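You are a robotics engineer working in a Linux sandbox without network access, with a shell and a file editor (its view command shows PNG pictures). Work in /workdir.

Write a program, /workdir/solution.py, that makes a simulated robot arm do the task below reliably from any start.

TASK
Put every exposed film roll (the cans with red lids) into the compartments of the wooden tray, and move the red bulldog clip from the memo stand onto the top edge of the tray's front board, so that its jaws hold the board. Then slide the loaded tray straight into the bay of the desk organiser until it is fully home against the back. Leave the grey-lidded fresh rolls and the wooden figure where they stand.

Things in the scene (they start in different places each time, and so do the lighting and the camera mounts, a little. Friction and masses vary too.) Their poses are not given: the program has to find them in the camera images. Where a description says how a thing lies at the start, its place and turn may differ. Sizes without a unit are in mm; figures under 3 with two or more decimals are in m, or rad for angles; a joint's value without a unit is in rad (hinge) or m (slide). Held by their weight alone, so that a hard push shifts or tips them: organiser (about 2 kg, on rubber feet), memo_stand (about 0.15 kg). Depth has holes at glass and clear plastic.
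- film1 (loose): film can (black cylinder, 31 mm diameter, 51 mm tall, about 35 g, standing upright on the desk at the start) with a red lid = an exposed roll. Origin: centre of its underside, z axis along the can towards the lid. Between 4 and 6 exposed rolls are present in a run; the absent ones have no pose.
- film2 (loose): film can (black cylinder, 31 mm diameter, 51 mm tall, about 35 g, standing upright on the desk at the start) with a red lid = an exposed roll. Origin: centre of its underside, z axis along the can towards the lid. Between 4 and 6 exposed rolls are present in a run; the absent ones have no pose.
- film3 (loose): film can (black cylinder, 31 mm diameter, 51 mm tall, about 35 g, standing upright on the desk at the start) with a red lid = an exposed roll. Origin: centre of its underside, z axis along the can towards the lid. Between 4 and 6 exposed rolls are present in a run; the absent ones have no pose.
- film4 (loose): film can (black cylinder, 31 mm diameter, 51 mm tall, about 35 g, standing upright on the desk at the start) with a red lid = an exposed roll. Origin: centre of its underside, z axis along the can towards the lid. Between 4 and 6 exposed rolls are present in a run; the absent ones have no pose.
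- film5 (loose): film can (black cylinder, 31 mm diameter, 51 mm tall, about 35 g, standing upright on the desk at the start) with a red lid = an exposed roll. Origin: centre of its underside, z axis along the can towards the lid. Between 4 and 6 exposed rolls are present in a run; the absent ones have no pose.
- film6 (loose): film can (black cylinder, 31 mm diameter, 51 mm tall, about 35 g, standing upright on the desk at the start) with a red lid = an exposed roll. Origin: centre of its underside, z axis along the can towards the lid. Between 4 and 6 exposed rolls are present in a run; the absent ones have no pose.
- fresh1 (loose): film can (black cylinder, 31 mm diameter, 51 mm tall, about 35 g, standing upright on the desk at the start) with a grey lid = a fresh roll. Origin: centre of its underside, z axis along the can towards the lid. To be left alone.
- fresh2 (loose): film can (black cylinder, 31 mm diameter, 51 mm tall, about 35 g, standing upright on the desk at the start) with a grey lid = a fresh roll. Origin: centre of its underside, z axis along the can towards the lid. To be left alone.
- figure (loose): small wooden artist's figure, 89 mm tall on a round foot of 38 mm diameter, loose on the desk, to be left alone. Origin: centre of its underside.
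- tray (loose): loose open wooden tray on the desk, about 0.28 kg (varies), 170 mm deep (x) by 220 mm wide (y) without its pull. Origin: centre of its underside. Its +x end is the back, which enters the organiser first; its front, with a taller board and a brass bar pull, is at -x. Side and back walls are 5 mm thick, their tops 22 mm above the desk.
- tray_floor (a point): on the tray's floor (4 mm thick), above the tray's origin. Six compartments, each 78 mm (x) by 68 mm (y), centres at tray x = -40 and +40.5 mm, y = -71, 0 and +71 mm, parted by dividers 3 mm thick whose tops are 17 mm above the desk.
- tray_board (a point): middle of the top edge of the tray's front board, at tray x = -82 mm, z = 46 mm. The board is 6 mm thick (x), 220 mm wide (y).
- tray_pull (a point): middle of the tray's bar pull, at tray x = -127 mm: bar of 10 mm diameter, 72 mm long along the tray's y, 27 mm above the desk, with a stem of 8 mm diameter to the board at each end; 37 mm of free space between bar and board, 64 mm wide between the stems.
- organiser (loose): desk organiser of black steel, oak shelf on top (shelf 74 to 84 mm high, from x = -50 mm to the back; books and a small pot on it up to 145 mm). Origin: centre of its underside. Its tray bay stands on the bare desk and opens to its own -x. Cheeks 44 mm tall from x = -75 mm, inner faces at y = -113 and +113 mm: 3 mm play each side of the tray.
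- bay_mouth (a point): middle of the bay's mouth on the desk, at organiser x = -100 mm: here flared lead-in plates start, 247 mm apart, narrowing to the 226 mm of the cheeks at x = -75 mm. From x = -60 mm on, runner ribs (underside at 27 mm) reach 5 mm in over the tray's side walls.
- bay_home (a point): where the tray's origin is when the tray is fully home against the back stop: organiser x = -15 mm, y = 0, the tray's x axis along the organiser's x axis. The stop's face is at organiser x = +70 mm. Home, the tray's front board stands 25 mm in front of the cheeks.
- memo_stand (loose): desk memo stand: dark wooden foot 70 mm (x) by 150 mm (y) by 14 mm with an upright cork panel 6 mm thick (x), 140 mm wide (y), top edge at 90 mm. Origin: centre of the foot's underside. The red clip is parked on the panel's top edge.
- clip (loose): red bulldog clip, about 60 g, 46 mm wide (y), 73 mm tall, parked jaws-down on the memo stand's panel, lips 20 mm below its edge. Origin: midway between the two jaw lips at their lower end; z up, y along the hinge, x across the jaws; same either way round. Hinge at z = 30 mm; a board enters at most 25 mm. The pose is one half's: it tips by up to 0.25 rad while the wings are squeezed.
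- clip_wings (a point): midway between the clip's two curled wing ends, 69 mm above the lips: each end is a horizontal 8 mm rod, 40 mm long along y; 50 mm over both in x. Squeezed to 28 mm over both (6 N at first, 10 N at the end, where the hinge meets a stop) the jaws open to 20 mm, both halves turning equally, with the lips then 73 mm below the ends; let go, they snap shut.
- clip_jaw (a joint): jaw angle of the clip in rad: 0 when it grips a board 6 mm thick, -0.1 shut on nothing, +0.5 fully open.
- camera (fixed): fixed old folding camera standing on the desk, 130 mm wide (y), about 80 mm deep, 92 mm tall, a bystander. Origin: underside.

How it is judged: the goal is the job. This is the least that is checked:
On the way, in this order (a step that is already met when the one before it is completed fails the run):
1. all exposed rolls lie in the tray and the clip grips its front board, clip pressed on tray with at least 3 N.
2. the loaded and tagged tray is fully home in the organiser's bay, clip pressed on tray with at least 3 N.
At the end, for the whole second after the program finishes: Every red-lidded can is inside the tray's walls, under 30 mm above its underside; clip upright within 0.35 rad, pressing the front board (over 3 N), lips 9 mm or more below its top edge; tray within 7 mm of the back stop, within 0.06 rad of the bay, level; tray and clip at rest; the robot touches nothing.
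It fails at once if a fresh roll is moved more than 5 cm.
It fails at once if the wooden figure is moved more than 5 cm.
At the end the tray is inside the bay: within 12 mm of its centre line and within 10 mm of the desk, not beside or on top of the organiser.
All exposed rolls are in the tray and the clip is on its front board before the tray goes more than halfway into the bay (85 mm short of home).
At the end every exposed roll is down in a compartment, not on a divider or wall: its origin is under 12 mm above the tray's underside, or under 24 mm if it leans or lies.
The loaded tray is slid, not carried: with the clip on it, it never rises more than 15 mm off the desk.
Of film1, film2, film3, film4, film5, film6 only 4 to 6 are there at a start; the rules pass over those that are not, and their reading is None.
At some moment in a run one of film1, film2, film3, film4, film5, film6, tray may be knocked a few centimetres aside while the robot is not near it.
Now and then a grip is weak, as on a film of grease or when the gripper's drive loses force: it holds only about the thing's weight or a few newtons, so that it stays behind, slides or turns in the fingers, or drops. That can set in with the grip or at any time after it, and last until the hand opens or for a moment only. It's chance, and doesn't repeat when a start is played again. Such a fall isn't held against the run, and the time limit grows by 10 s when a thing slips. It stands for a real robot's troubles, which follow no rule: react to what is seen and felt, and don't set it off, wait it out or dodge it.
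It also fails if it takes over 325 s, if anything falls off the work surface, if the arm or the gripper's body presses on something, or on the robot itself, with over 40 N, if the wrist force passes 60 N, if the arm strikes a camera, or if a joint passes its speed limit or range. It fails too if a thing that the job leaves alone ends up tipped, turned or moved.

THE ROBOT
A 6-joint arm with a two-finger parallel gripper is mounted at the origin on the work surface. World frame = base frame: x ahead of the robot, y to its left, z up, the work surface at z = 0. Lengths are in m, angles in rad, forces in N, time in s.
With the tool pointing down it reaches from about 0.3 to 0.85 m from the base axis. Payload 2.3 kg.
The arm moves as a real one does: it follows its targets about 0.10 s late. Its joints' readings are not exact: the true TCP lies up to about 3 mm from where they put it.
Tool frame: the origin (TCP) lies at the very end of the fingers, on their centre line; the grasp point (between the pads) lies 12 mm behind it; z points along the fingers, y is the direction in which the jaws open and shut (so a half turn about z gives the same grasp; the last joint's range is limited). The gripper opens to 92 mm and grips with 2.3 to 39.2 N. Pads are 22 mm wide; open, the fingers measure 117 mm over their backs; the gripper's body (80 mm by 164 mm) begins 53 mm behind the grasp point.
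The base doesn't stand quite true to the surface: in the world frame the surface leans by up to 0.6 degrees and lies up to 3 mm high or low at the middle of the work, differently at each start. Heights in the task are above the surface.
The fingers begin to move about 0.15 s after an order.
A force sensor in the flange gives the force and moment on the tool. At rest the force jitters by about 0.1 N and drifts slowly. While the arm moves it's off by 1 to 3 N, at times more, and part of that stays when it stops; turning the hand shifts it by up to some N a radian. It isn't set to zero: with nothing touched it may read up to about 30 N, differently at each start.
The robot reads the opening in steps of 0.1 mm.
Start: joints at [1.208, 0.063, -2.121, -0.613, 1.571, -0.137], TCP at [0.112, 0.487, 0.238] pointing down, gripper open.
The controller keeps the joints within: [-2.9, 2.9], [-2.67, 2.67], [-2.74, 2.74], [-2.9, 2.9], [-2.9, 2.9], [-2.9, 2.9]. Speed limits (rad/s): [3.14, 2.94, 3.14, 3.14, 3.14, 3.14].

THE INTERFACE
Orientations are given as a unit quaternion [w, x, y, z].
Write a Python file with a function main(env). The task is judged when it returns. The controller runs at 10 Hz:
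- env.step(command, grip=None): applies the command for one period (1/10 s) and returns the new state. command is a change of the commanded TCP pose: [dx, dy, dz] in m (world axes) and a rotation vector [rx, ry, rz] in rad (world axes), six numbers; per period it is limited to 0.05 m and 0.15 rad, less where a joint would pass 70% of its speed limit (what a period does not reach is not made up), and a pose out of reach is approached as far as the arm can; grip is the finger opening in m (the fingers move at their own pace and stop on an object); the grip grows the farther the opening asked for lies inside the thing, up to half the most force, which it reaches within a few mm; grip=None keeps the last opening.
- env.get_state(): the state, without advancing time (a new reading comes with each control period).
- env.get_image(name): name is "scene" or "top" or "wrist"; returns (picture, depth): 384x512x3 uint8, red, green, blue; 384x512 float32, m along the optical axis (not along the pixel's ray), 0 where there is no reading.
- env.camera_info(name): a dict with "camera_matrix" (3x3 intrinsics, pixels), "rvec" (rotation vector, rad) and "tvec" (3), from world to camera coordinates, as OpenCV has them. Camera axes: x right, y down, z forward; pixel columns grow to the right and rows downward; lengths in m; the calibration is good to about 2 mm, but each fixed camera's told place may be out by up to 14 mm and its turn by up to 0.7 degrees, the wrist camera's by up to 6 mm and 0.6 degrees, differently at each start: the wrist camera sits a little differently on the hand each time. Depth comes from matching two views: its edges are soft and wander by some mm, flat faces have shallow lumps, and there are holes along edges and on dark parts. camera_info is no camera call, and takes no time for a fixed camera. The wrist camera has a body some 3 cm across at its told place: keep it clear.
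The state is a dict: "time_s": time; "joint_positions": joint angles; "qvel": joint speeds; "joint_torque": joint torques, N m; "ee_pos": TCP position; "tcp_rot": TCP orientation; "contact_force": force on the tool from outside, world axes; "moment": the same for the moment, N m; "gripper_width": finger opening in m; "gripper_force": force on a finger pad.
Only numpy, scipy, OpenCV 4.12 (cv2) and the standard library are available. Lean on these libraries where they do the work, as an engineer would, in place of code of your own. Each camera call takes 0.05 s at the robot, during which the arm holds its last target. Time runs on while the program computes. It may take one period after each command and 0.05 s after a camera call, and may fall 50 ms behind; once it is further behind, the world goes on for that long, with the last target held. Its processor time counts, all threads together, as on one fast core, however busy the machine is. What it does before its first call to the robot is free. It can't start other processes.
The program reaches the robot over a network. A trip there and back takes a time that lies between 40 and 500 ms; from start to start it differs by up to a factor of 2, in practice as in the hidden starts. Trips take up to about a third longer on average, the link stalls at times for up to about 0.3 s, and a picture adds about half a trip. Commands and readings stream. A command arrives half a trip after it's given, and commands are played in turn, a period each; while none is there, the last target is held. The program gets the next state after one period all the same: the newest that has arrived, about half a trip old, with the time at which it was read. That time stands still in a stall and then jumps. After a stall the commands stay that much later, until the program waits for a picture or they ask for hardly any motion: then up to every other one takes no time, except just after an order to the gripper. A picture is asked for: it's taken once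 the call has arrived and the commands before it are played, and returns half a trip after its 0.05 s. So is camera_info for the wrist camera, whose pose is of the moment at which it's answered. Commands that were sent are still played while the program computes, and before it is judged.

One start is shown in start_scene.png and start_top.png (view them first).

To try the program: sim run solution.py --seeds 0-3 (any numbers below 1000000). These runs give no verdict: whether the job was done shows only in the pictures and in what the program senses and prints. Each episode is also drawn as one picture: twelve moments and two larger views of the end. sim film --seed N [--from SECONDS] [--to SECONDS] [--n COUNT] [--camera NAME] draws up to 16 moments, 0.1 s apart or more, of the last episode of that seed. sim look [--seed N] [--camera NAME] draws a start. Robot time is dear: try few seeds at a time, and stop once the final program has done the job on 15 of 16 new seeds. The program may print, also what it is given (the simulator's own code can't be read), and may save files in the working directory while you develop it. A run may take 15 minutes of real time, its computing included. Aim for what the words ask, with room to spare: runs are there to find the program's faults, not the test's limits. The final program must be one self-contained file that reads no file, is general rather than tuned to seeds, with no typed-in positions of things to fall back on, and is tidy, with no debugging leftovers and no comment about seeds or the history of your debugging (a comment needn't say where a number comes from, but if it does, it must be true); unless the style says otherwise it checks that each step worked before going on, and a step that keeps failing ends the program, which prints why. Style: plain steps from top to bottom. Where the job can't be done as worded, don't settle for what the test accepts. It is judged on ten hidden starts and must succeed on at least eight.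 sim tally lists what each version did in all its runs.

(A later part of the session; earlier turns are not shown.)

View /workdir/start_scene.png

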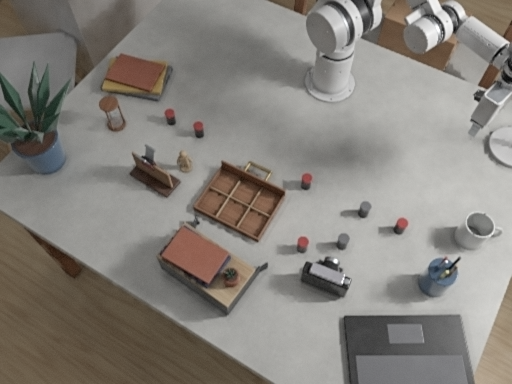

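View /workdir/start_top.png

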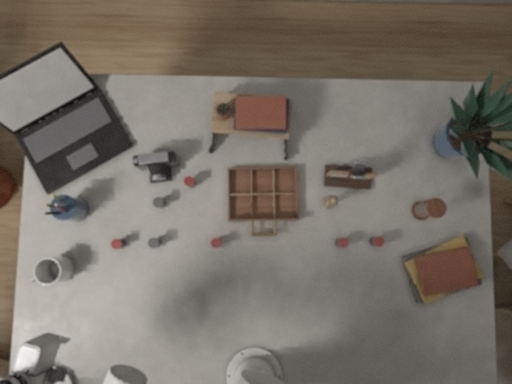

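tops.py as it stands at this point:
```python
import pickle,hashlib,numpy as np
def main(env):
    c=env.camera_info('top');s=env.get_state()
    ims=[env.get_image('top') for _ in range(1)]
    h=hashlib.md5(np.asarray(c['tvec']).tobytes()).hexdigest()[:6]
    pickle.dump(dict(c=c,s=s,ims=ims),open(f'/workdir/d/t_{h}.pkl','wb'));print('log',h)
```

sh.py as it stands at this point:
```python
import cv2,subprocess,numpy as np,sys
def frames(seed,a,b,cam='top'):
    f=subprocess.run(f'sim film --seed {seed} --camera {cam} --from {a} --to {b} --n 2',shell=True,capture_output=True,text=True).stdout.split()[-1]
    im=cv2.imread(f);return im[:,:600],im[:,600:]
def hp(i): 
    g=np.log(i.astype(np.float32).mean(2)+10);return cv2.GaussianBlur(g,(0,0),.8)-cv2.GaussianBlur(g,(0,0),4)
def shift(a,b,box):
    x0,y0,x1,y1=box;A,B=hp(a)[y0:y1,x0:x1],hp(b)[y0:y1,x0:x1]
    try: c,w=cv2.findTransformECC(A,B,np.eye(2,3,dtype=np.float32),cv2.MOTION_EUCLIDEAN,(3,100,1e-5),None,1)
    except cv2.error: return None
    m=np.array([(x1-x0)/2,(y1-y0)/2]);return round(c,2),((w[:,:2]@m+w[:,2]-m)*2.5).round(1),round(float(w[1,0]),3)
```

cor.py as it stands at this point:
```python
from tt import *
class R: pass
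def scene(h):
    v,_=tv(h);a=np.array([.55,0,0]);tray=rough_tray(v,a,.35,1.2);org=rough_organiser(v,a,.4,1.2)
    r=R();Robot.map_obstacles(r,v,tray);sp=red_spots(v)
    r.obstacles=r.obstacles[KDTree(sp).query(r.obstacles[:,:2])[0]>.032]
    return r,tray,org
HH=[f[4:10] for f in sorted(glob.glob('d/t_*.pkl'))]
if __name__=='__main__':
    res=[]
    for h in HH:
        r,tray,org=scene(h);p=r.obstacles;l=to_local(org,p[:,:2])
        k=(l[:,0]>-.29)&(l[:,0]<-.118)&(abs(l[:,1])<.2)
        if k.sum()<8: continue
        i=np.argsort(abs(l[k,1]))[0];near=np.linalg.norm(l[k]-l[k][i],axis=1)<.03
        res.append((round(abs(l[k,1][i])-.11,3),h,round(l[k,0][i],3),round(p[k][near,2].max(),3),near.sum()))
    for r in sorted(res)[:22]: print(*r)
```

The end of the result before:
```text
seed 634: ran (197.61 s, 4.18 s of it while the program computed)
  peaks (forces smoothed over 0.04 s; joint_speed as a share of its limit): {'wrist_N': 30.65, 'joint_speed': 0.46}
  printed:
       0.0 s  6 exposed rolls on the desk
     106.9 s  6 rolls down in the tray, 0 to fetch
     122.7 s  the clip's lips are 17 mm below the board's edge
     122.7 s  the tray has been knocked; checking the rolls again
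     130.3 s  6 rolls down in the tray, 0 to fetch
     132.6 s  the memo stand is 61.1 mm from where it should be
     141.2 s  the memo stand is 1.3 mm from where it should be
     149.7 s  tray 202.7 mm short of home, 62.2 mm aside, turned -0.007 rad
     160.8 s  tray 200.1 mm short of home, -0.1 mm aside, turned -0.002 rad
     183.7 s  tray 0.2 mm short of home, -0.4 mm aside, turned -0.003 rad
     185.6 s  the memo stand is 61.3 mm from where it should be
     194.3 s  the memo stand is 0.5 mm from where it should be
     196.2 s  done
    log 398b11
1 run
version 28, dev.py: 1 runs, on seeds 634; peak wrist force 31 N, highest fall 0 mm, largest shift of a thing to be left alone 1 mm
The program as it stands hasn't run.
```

```bash
cd /workdir && sim run solution.py --seeds 700-703 | grep -v drawn; sim tally | tail -1
```

```text
seed 700: ran (191.78 s, 2.95 s of it while the program computed)
  peaks (forces smoothed over 0.04 s; joint_speed as a share of its limit): {'wrist_N': 32.34, 'joint_speed': 0.51}
  printed:
       0.0 s  6 exposed rolls on the desk
     111.1 s  6 rolls down in the tray, 0 to fetch
     127.3 s  the clip's lips are 17 mm below the board's edge
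     135.7 s  tray 172.0 mm short of home, -101.6 mm aside, turned -0.490 rad
     148.8 s  tray 199.8 mm short of home, 0.3 mm aside, turned 0.002 rad
     170.5 s  tray 5.0 mm short of home, 0.3 mm aside, turned -0.000 rad
     188.7 s  tray -0.3 mm short of home, -3.0 mm aside, turned -0.000 rad
     190.4 s  done
seed 701: ran (172.77 s, 2.47 s of it while the program computed)
  peaks (forces smoothed over 0.04 s; joint_speed as a share of its limit): {'wrist_N': 30.14, 'joint_speed': 0.49}
  printed:
       0.0 s  4 exposed rolls on the desk
      36.5 s  the grip is weak; taking a new one
      41.0 s  the tray is not where it was; looking again
      85.3 s  4 rolls down in the tray, 0 to fetch
     103.6 s  the clip's lips are 18 mm below the board's edge
     111.8 s  tray 150.2 mm short of home, -234.0 mm aside, turned -0.627 rad
     124.7 s  the tray jammed or twisted in the fingers
     136.1 s  tray 200.9 mm short of home, -56.4 mm aside, turned -0.089 rad
     147.3 s  tray 199.4 mm short of home, -1.0 mm aside, turned -0.005 rad
     169.8 s  tray 0.3 mm short of home, 1.2 mm aside, turned -0.001 rad
     171.4 s  done
seed 702: ran (166.7 s, 2.98 s of it while the program computed)
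  peaks (forces smoothed over 0.04 s; joint_speed as a share of its limit): {'wrist_N': 28.87, 'joint_speed': 0.44}
  printed:
       0.0 s  6 exposed rolls on the desk
     107.1 s  6 rolls down in the tray, 0 to fetch
     123.1 s  the clip's lips are 18 mm below the board's edge
     131.7 s  tray 163.1 mm short of home, -22.2 mm aside, turned -0.305 rad
     142.1 s  tray 179.6 mm short of home, 1.3 mm aside, turned 0.004 rad
     163.7 s  tray 0.2 mm short of home, -0.2 mm aside, turned -0.004 rad
     165.3 s  done
seed 703: ran (153.87 s, 2.94 s of it while the program computed)
  peaks (forces smoothed over 0.04 s; joint_speed as a share of its limit): {'wrist_N': 31.97, 'joint_speed': 0.41}
  printed:
       0.0 s  4 exposed rolls on the desk
      16.6 s  the views of the organiser disagree; looking again
      89.2 s  4 rolls down in the tray, 0 to fetch
     107.0 s  the clip's lips are 18 mm below the board's edge
     116.1 s  tray 201.9 mm short of home, 77.1 mm aside, turned 0.085 rad
     128.1 s  tray 200.0 mm short of home, 0.1 mm aside, turned -0.004 rad
     150.9 s  tray 0.3 mm short of home, 0.7 mm aside, turned 0.003 rad
     152.5 s  done
4 run
version 29, solution.py as it stands: 4 runs, on seeds 700-703; peak wrist force 32 N, highest fall 1 mm, largest shift of a thing to be left alone 0 mm
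```

```bash
cd /workdir && sim run solution.py --seeds 704-707 | grep -v drawn; sim tally | tail -1
```

```text
seed 704: ran (120.02 s, 2.84 s of it while the program computed)
  peaks (forces smoothed over 0.04 s; joint_speed as a share of its limit): {'wrist_N': 1.59, 'joint_speed': 0.4}
  printed:
       0.0 s  5 exposed rolls on the desk
      25.7 s  the grip is weak; taking a new one
     101.7 s  5 rolls down in the tray, 0 to fetch
     118.0 s  the clip's lips are 16 mm below the board's edge
     118.0 s  stopped: something that may not be moved blocks the tray's way into the bay
seed 705: ran (176.02 s, 3.38 s of it while the program computed)
  peaks (forces smoothed over 0.04 s; joint_speed as a share of its limit): {'wrist_N': 26.09, 'joint_speed': 0.41}
  printed:
       0.0 s  6 exposed rolls on the desk
      57.7 s  the roll is not where it was; looking again
     109.1 s  6 rolls down in the tray, 0 to fetch
     127.0 s  the clip's lips are 17 mm below the board's edge
     136.2 s  tray 213.6 mm short of home, 130.3 mm aside, turned 0.146 rad
     150.4 s  tray 199.8 mm short of home, 0.2 mm aside, turned 0.002 rad
     173.1 s  tray -0.3 mm short of home, 0.6 mm aside, turned -0.002 rad
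     174.7 s  done
seed 706: ran (178.92 s, 3.14 s of it while the program computed)
  peaks (forces smoothed over 0.04 s; joint_speed as a share of its limit): {'wrist_N': 27.44, 'joint_speed': 0.49}
  printed:
       0.0 s  6 exposed rolls on the desk
     113.7 s  6 rolls down in the tray, 0 to fetch
     130.9 s  the clip's lips are 17 mm below the board's edge
     140.4 s  tray 168.7 mm short of home, 41.5 mm aside, turned 0.030 rad
     152.8 s  tray 200.3 mm short of home, 0.4 mm aside, turned 0.001 rad
     175.8 s  tray -0.7 mm short of home, 2.2 mm aside, turned 0.002 rad
     177.5 s  done
seed 707: ran (176.69 s, 2.9 s of it while the program computed)
  peaks (forces smoothed over 0.04 s; joint_speed as a share of its limit): {'wrist_N': 30.22, 'joint_speed': 0.49}
  printed:
       0.0 s  6 exposed rolls on the desk
      41.5 s  the tray is not where it was; looking again
     111.0 s  6 rolls down in the tray, 0 to fetch
     129.4 s  the clip's lips are 17 mm below the board's edge
     138.1 s  tray 268.1 mm short of home, -52.8 mm aside, turned -0.285 rad
     150.8 s  tray 199.7 mm short of home, 0.7 mm aside, turned 0.004 rad
     173.7 s  tray -0.6 mm short of home, 0.3 mm aside, turned 0.003 rad
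     175.3 s  done
4 run
version 29, solution.py as it stands: 8 runs, on seeds 700-707; peak wrist force 32 N, highest fall 1 mm, largest shift of a thing to be left alone 0 mm
```

```bash
cd /workdir && sim run tops.py --seeds 704 | grep log; python3 - <<'E'
from sh import *
a,b=frames(704,0,96)
cv2.imwrite('m.png',np.clip(1.3*cv2.resize(np.hstack([a[70:330,150:450],b[70:330,150:450]]),None,fx=3,fy=3,interpolation=cv2.INTER_CUBIC),0,255).astype(np.uint8))
import os
from cor import *
h=max(glob.glob('d/t_*.pkl'),key=os.path.getmtime)[4:10]
r,tray,org=scene(h);print(pose_in(org,tray),org)
route=plan_slide(r,tray,org);tall=r.obstacles[r.obstacles[:,2]>.02]
for p in poses_along([tray,*route[:2]]):
    d=box_distance(to_local(p,tall[:,:2]),TRAY_HALF);i=d.argmin();print(pose_in(org,p),round(d[i],3),(d<-.008).sum(),to_local(org,tall[i,:2]),tall[i,2].round(3))
E
```

View /workdir/m.png

```text
    log f2fed0
[-0.203 -0.233 -0.5  ] [0.762 0.139 0.05 ]
[-0.208 -0.233 -0.458] 0.06 0 [-0.13  -0.402] 0.124
[-0.212 -0.233 -0.417] 0.059 0 [-0.13  -0.402] 0.124
[-0.216 -0.233 -0.375] 0.059 0 [-0.13  -0.402] 0.124
[-0.22  -0.233 -0.333] 0.059 0 [-0.13  -0.402] 0.124
[-0.224 -0.233 -0.292] 0.059 0 [-0.118 -0.378] 0.021
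[-0.228 -0.233 -0.25 ] 0.058 0 [-0.118 -0.378] 0.021
[-0.223 -0.195 -0.208] 0.06 0 [-0.058 -0.113] 0.023
[-0.217 -0.156 -0.167] 0.037 0 [-0.22  -0.006] 0.057
[-0.212 -0.117 -0.125] -0.002 0 [-0.215 -0.007] 0.031
[-0.206 -0.078 -0.083] -0.04 65 [-0.215 -0.007] 0.031
[-0.201 -0.039 -0.042] -0.077 197 [-0.206 -0.006] 0.044
[-0.195 -0.     0.   ] -0.082 328 [-0.196  0.028] 0.048
```

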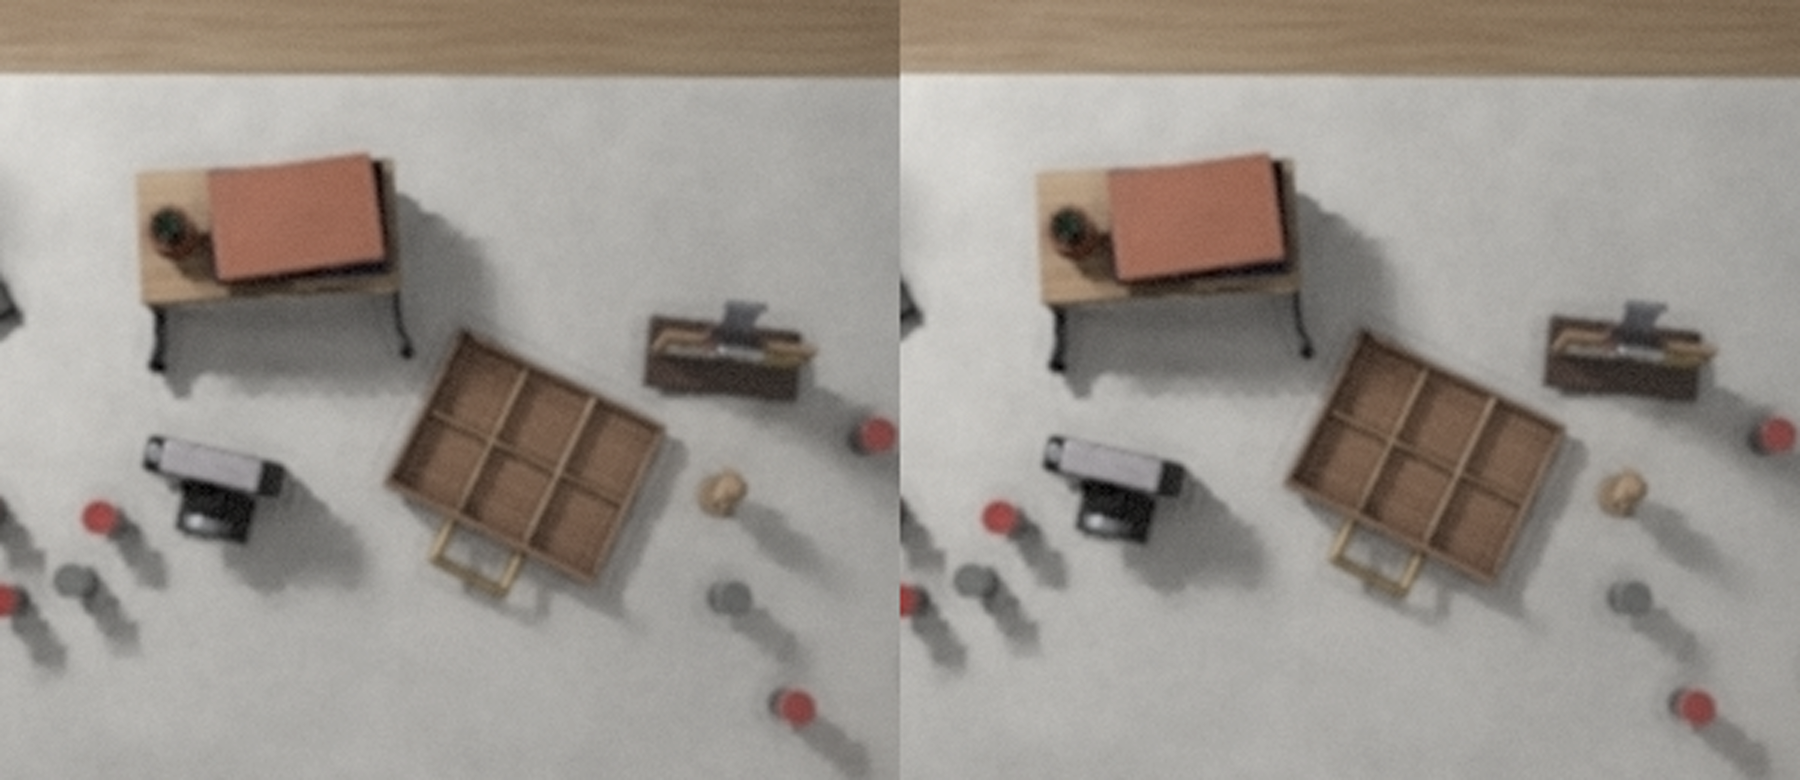

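```bash
cd /workdir && sim run solution.py --seeds 708-711 | grep -v drawn; sim tally | grep "as it stands"
```

```text
seed 708: ran (179.58 s, 3.35 s of it while the program computed)
  peaks (forces smoothed over 0.04 s; joint_speed as a share of its limit): {'wrist_N': 28.38, 'joint_speed': 0.49}
  printed:
       0.0 s  6 exposed rolls on the desk
     109.9 s  6 rolls down in the tray, 0 to fetch
     126.4 s  the clip's lips are 17 mm below the board's edge
     134.9 s  tray 171.3 mm short of home, -272.4 mm aside, turned -0.333 rad
     153.7 s  tray 200.0 mm short of home, 0.2 mm aside, turned -0.001 rad
     176.6 s  tray -0.3 mm short of home, 2.1 mm aside, turned -0.003 rad
     178.2 s  done
seed 709: ran (192.74 s, 3.34 s of it while the program computed)
  peaks (forces smoothed over 0.04 s; joint_speed as a share of its limit): {'wrist_N': 29.94, 'joint_speed': 0.45}
  printed:
       0.0 s  5 exposed rolls on the desk
      91.0 s  5 rolls down in the tray, 0 to fetch
     107.1 s  the clip's lips are 17 mm below the board's edge
     109.5 s  the memo stand is 61.5 mm from where it should be
     118.2 s  the memo stand is 1.5 mm from where it should be
     127.2 s  tray 192.3 mm short of home, 103.8 mm aside, turned 0.227 rad
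     139.9 s  tray 200.1 mm short of home, -0.7 mm aside, turned -0.005 rad
     161.6 s  tray 5.3 mm short of home, 0.8 mm aside, turned -0.001 rad
     179.2 s  tray 0.1 mm short of home, -2.2 mm aside, turned -0.002 rad
     180.8 s  the memo stand is 60.9 mm from where it should be
     189.6 s  the memo stand is 0.9 mm from where it should be
     191.4 s  done
seed 710: ran (165.59 s, 3.21 s of it while the program computed)
  peaks (forces smoothed over 0.04 s; joint_speed as a share of its limit): {'wrist_N': 30.96, 'joint_speed': 0.43}
  printed:
       0.0 s  5 exposed rolls on the desk
      51.3 s  the grip is weak; taking a new one
      55.8 s  the tray is not where it was; looking again
     100.1 s  5 rolls down in the tray, 0 to fetch
     117.8 s  the clip's lips are 18 mm below the board's edge
     126.8 s  tray 147.0 mm short of home, -6.9 mm aside, turned -0.228 rad
     139.6 s  tray 200.0 mm short of home, 0.5 mm aside, turned 0.005 rad
     162.6 s  tray -0.7 mm short of home, -0.4 mm aside, turned -0.003 rad
     164.2 s  done
seed 711: ran (144.17 s, 2.89 s of it while the program computed)
  peaks (forces smoothed over 0.04 s; joint_speed as a share of its limit): {'wrist_N': 29.47, 'joint_speed': 0.45}
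  printed:
       0.0 s  4 exposed rolls on the desk
      79.5 s  4 rolls down in the tray, 0 to fetch
      96.6 s  the clip's lips are 17 mm below the board's edge
     105.8 s  tray 209.5 mm short of home, -102.5 mm aside, turned -0.012 rad
     118.6 s  tray 199.6 mm short of home, 0.8 mm aside, turned 0.001 rad
     141.1 s  tray -0.0 mm short of home, 0.4 mm aside, turned 0.000 rad
     142.8 s  done
4 run
version 29, solution.py as it stands: 12 runs, on seeds 700-711; peak wrist force 32 N, highest fall 1 mm, largest shift of a thing to be left alone 1 mm
```

```bash
cd /workdir && sim run solution.py --seeds 712-715 | grep -v drawn; sim tally | grep "as it stands"; python3 - <<'E'
import cv2,glob,numpy as np,os
T=[]
for s in range(700,716):
    f=sorted(glob.glob(f'pics/film_*_{s}.png'),key=os.path.getmtime)[0];im=cv2.imread(f)[675:]
    cv2.putText(im,str(s),(10,60),0,1.2,(0,255,0),3);T.append(cv2.resize(im,None,fx=.8,fy=.8,interpolation=cv2.INTER_AREA))
for j in (0,1): cv2.imwrite(f'e{j}.png',np.vstack([np.hstack(T[i:i+2]) for i in range(8*j,8*j+8,2)]))
E
```

View /workdir/e0.png

View /workdir/e1.png

```text
seed 712: ran (156.95 s, 3.34 s of it while the program computed)
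  peaks (forces smoothed over 0.04 s; joint_speed as a share of its limit): {'wrist_N': 33.42, 'joint_speed': 0.44}
  printed:
       0.0 s  5 exposed rolls on the desk
      94.1 s  5 rolls down in the tray, 0 to fetch
     111.3 s  the clip's lips are 17 mm below the board's edge
     120.5 s  tray 187.9 mm short of home, -50.7 mm aside, turned -0.348 rad
     132.0 s  tray 179.8 mm short of home, 0.5 mm aside, turned 0.002 rad
     154.0 s  tray -0.6 mm short of home, -0.4 mm aside, turned -0.004 rad
     155.6 s  done
seed 713: ran (169.06 s, 3.0 s of it while the program computed)
  peaks (forces smoothed over 0.04 s; joint_speed as a share of its limit): {'wrist_N': 25.86, 'joint_speed': 0.41}
  printed:
       0.0 s  6 exposed rolls on the desk
     103.5 s  6 rolls down in the tray, 0 to fetch
     121.3 s  the clip's lips are 18 mm below the board's edge
     129.9 s  tray 215.1 mm short of home, 121.5 mm aside, turned -0.296 rad
     143.5 s  tray 200.2 mm short of home, -0.6 mm aside, turned -0.005 rad
     166.1 s  tray 0.2 mm short of home, 0.5 mm aside, turned 0.002 rad
     167.7 s  done
seed 714: ran (195.38 s, 3.25 s of it while the program computed)
  peaks (forces smoothed over 0.04 s; joint_speed as a share of its limit): {'wrist_N': 26.62, 'joint_speed': 0.43}
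  printed:
       0.0 s  6 exposed rolls on the desk
     113.0 s  6 rolls down in the tray, 0 to fetch
     135.9 s  the clip's lips are 16 mm below the board's edge
     148.7 s  the clip's lips are 16 mm below the board's edge
     158.1 s  tray 213.1 mm short of home, 46.4 mm aside, turned 0.121 rad
     169.0 s  tray 200.2 mm short of home, -0.4 mm aside, turned -0.005 rad
     192.3 s  tray -0.5 mm short of home, 0.7 mm aside, turned 0.004 rad
     194.0 s  done
seed 715: ran (156.33 s, 3.06 s of it while the program computed)
  peaks (forces smoothed over 0.04 s; joint_speed as a share of its limit): {'wrist_N': 26.95, 'joint_speed': 0.44}
  printed:
       0.0 s  5 exposed rolls on the desk
      36.3 s  the grip is weak; taking a new one
      37.6 s  the grip is weak; taking a new one
      93.1 s  5 rolls down in the tray, 0 to fetch
     110.2 s  the clip's lips are 17 mm below the board's edge
     119.5 s  tray 207.9 mm short of home, -0.6 mm aside, turned 0.321 rad
     130.4 s  tray 199.9 mm short of home, 0.3 mm aside, turned -0.001 rad
     153.3 s  tray -0.5 mm short of home, 1.2 mm aside, turned 0.004 rad
     155.0 s  done
4 run
version 29, solution.py as it stands: 16 runs, on seeds 700-715; peak wrist force 33 N, highest fall 1 mm, largest shift of a thing to be left alone 1 mm
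```

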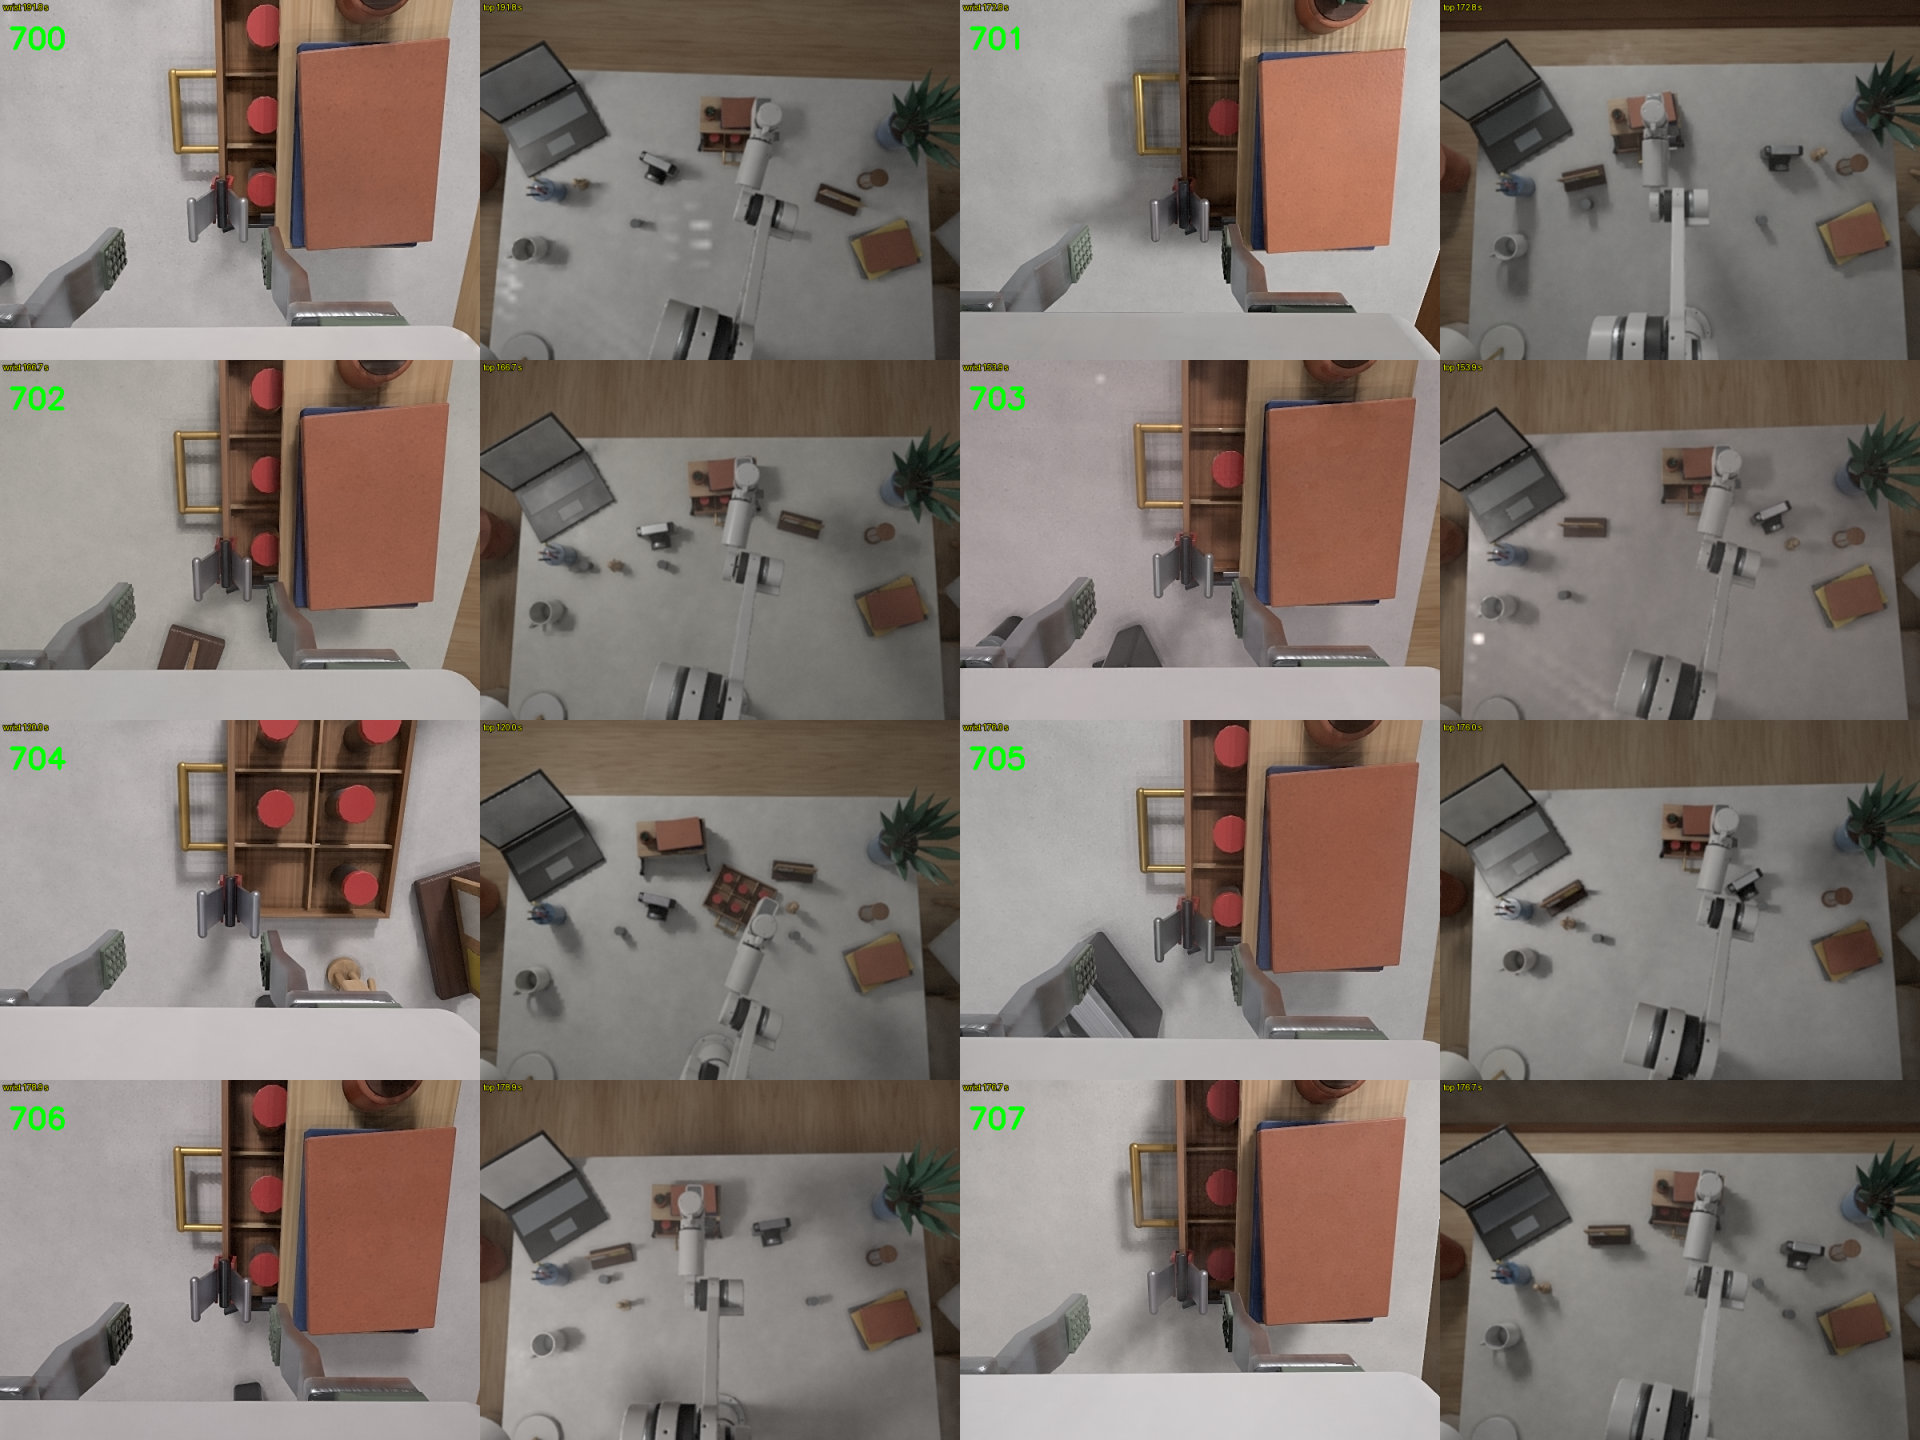

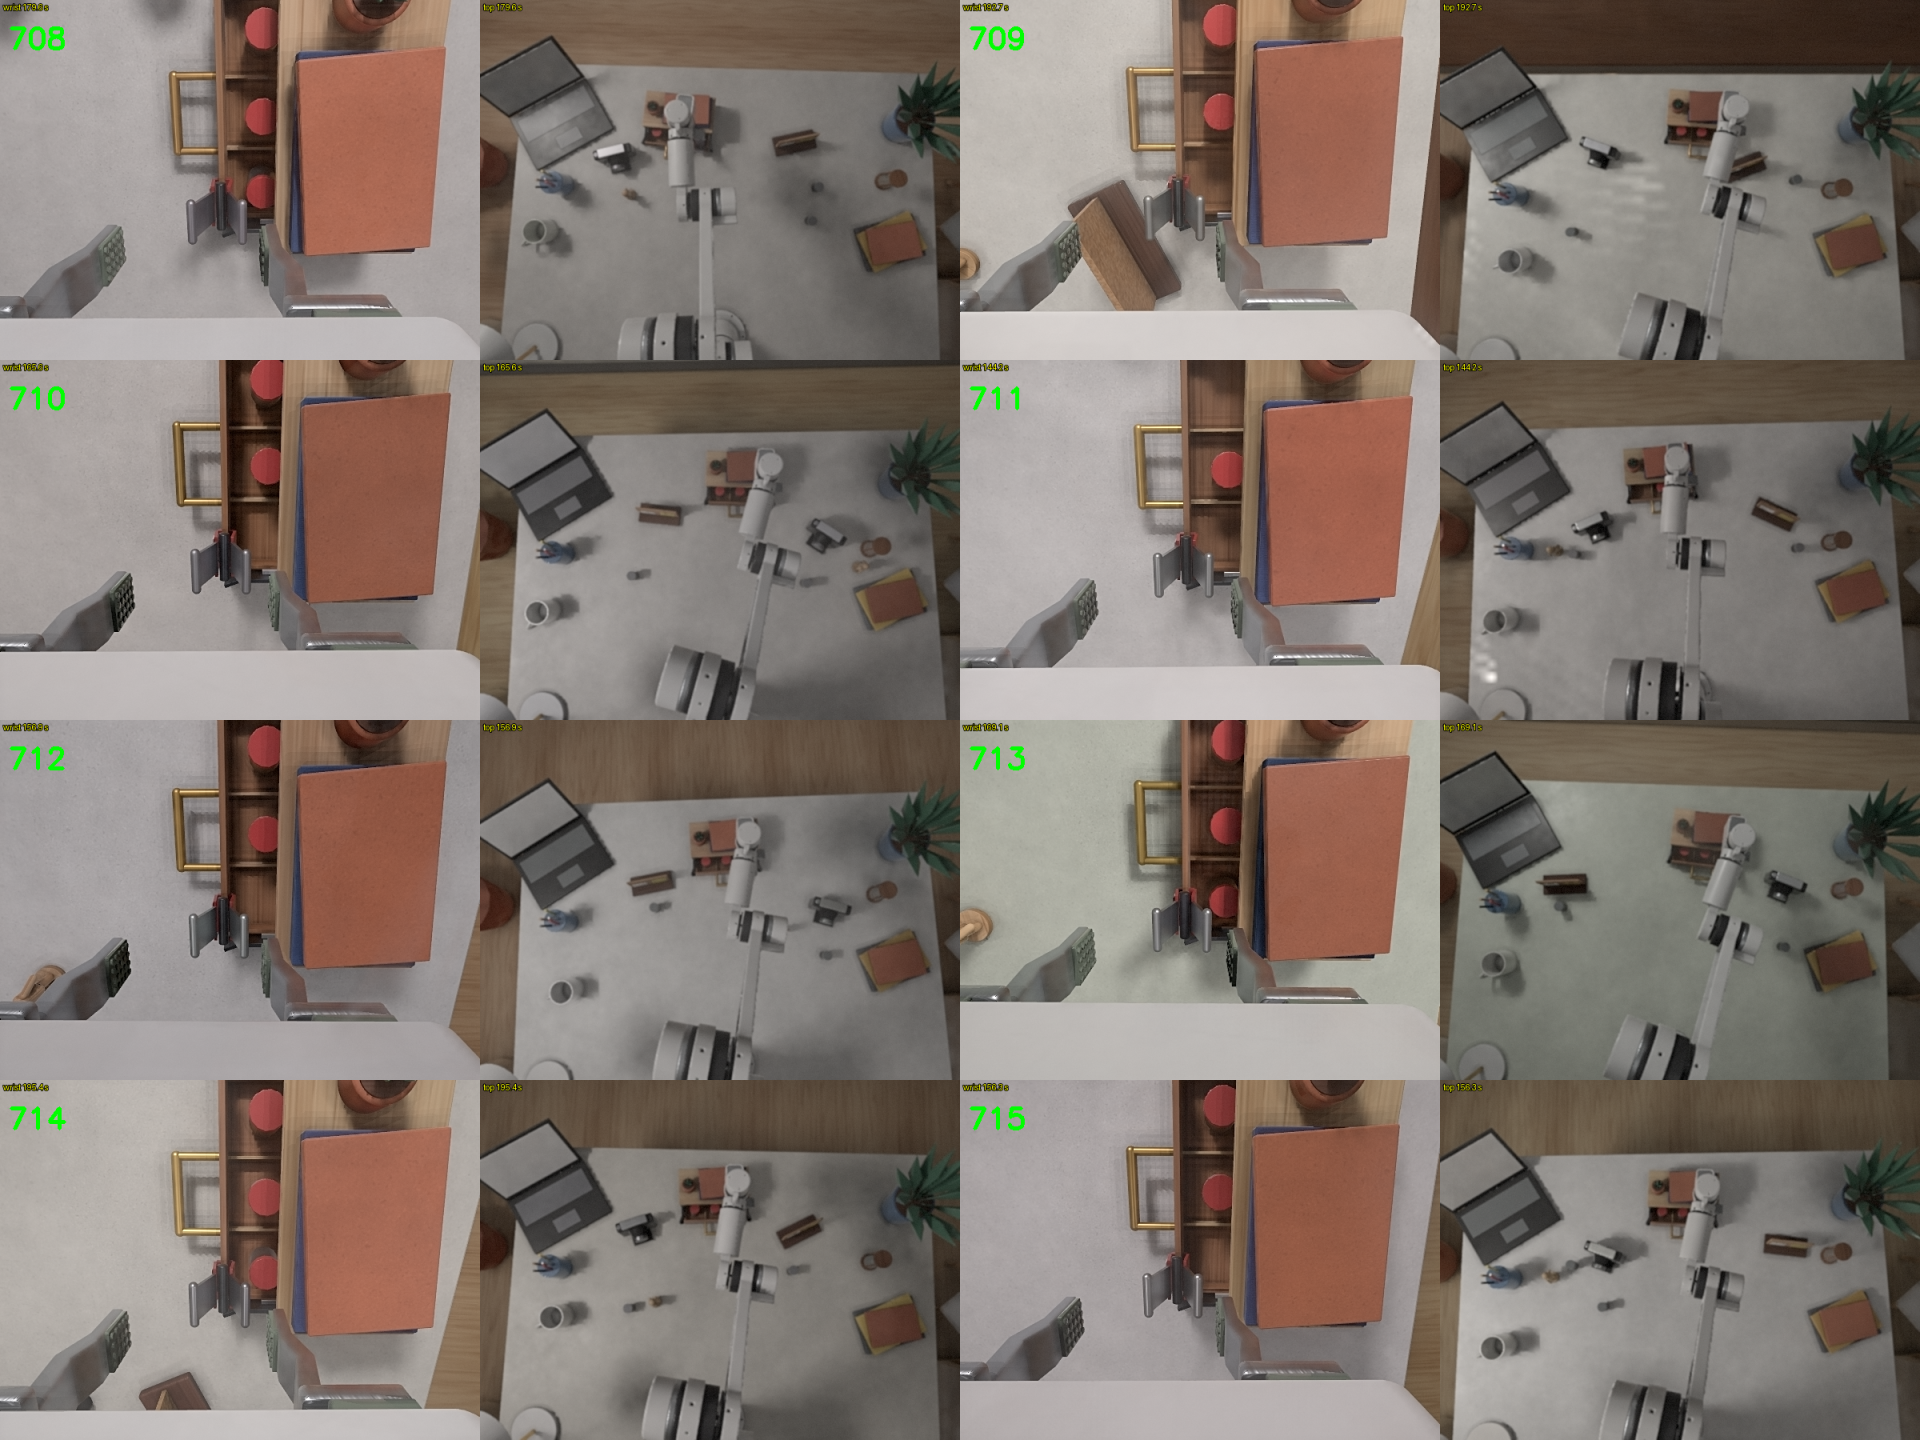

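```bash
cd /workdir && python3 - <<'E'
from sh import *
for s in range(700,716):
    if s==704: continue
    a,b=frames(s,0,400);f=a.astype(int)
    book=((f[...,2]-f[...,1])>25)&((f[...,2]-f[...,1])>0.62*(f[...,2]-f[...,0]));book[180:]=0;book[:,:150]=0;book[:,450:]=0;book[:70]=0
    n,l,st,c=cv2.connectedComponentsWithStats(book.astype(np.uint8));k=1+st[1:,4].argmax();x,y,w,h=st[k,:4]
    print(s,shift(a,b,(x-38,y-4,x-2,y+h+2)))
E
grep -n -i -E "seed|debug|todo|open\(|pickle" solution.py; python3 -m py_compile solution.py && wc -l solution.py; sim tally | tail -3
```

```text
700 (0.97, array([ 0.1, -0.5]), -0.028)
701 (1.0, array([-0. , -0.3]), 0.007)
702 (1.0, array([-0.1, -0. ]), -0.0)
703 (0.98, array([-0.1, -0.3]), 0.014)
705 (0.98, array([ 0.1, -0.8]), 0.031)
706 (0.99, array([-0. , -0.9]), 0.006)
707 (0.99, array([-0. ,  0.1]), -0.002)
708 (0.99, array([-0. , -1.4]), 0.024)
709 (0.98, array([-0.1, -1.4]), 0.017)
710 (1.0, array([ 0.1, -0.1]), 0.001)
711 (0.98, array([-0.1, -0.1]), -0.001)
712 (0.99, array([-0.2,  0.2]), -0.007)
713 (0.99, array([ 0.1, -0.2]), -0.004)
714 (0.98, array([ 0.4, -0.8]), 0.01)
715 (0.97, array([-0.1, -0.4]), -0.001)
367:        middles, labels = kmeans2(patch, count, minit="++", seed=0)
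918:def clip_is_open(robot):
968:        if clip_is_open(robot) and robot.grip_is_firm:
1007:        if not clip_is_open(robot) or slid > 7 * MM or abs(turned) > 0.1:
1015:        down = clip_is_open(robot) and robot.lower(xy, height - 20 * MM, 28 * MM)
1310 solution.py
version 27, dev.py: 3 runs, on seeds 505,616,634; peak wrist force 30 N, highest fall 1 mm, largest shift of a thing to be left alone 322 mm
version 28, dev.py: 1 runs, on seeds 634; peak wrist force 31 N, highest fall 0 mm, largest shift of a thing to be left alone 1 mm
version 29, solution.py as it stands: 16 runs, on seeds 700-715; peak wrist force 33 N, highest fall 1 mm, largest shift of a thing to be left alone 1 mm
```

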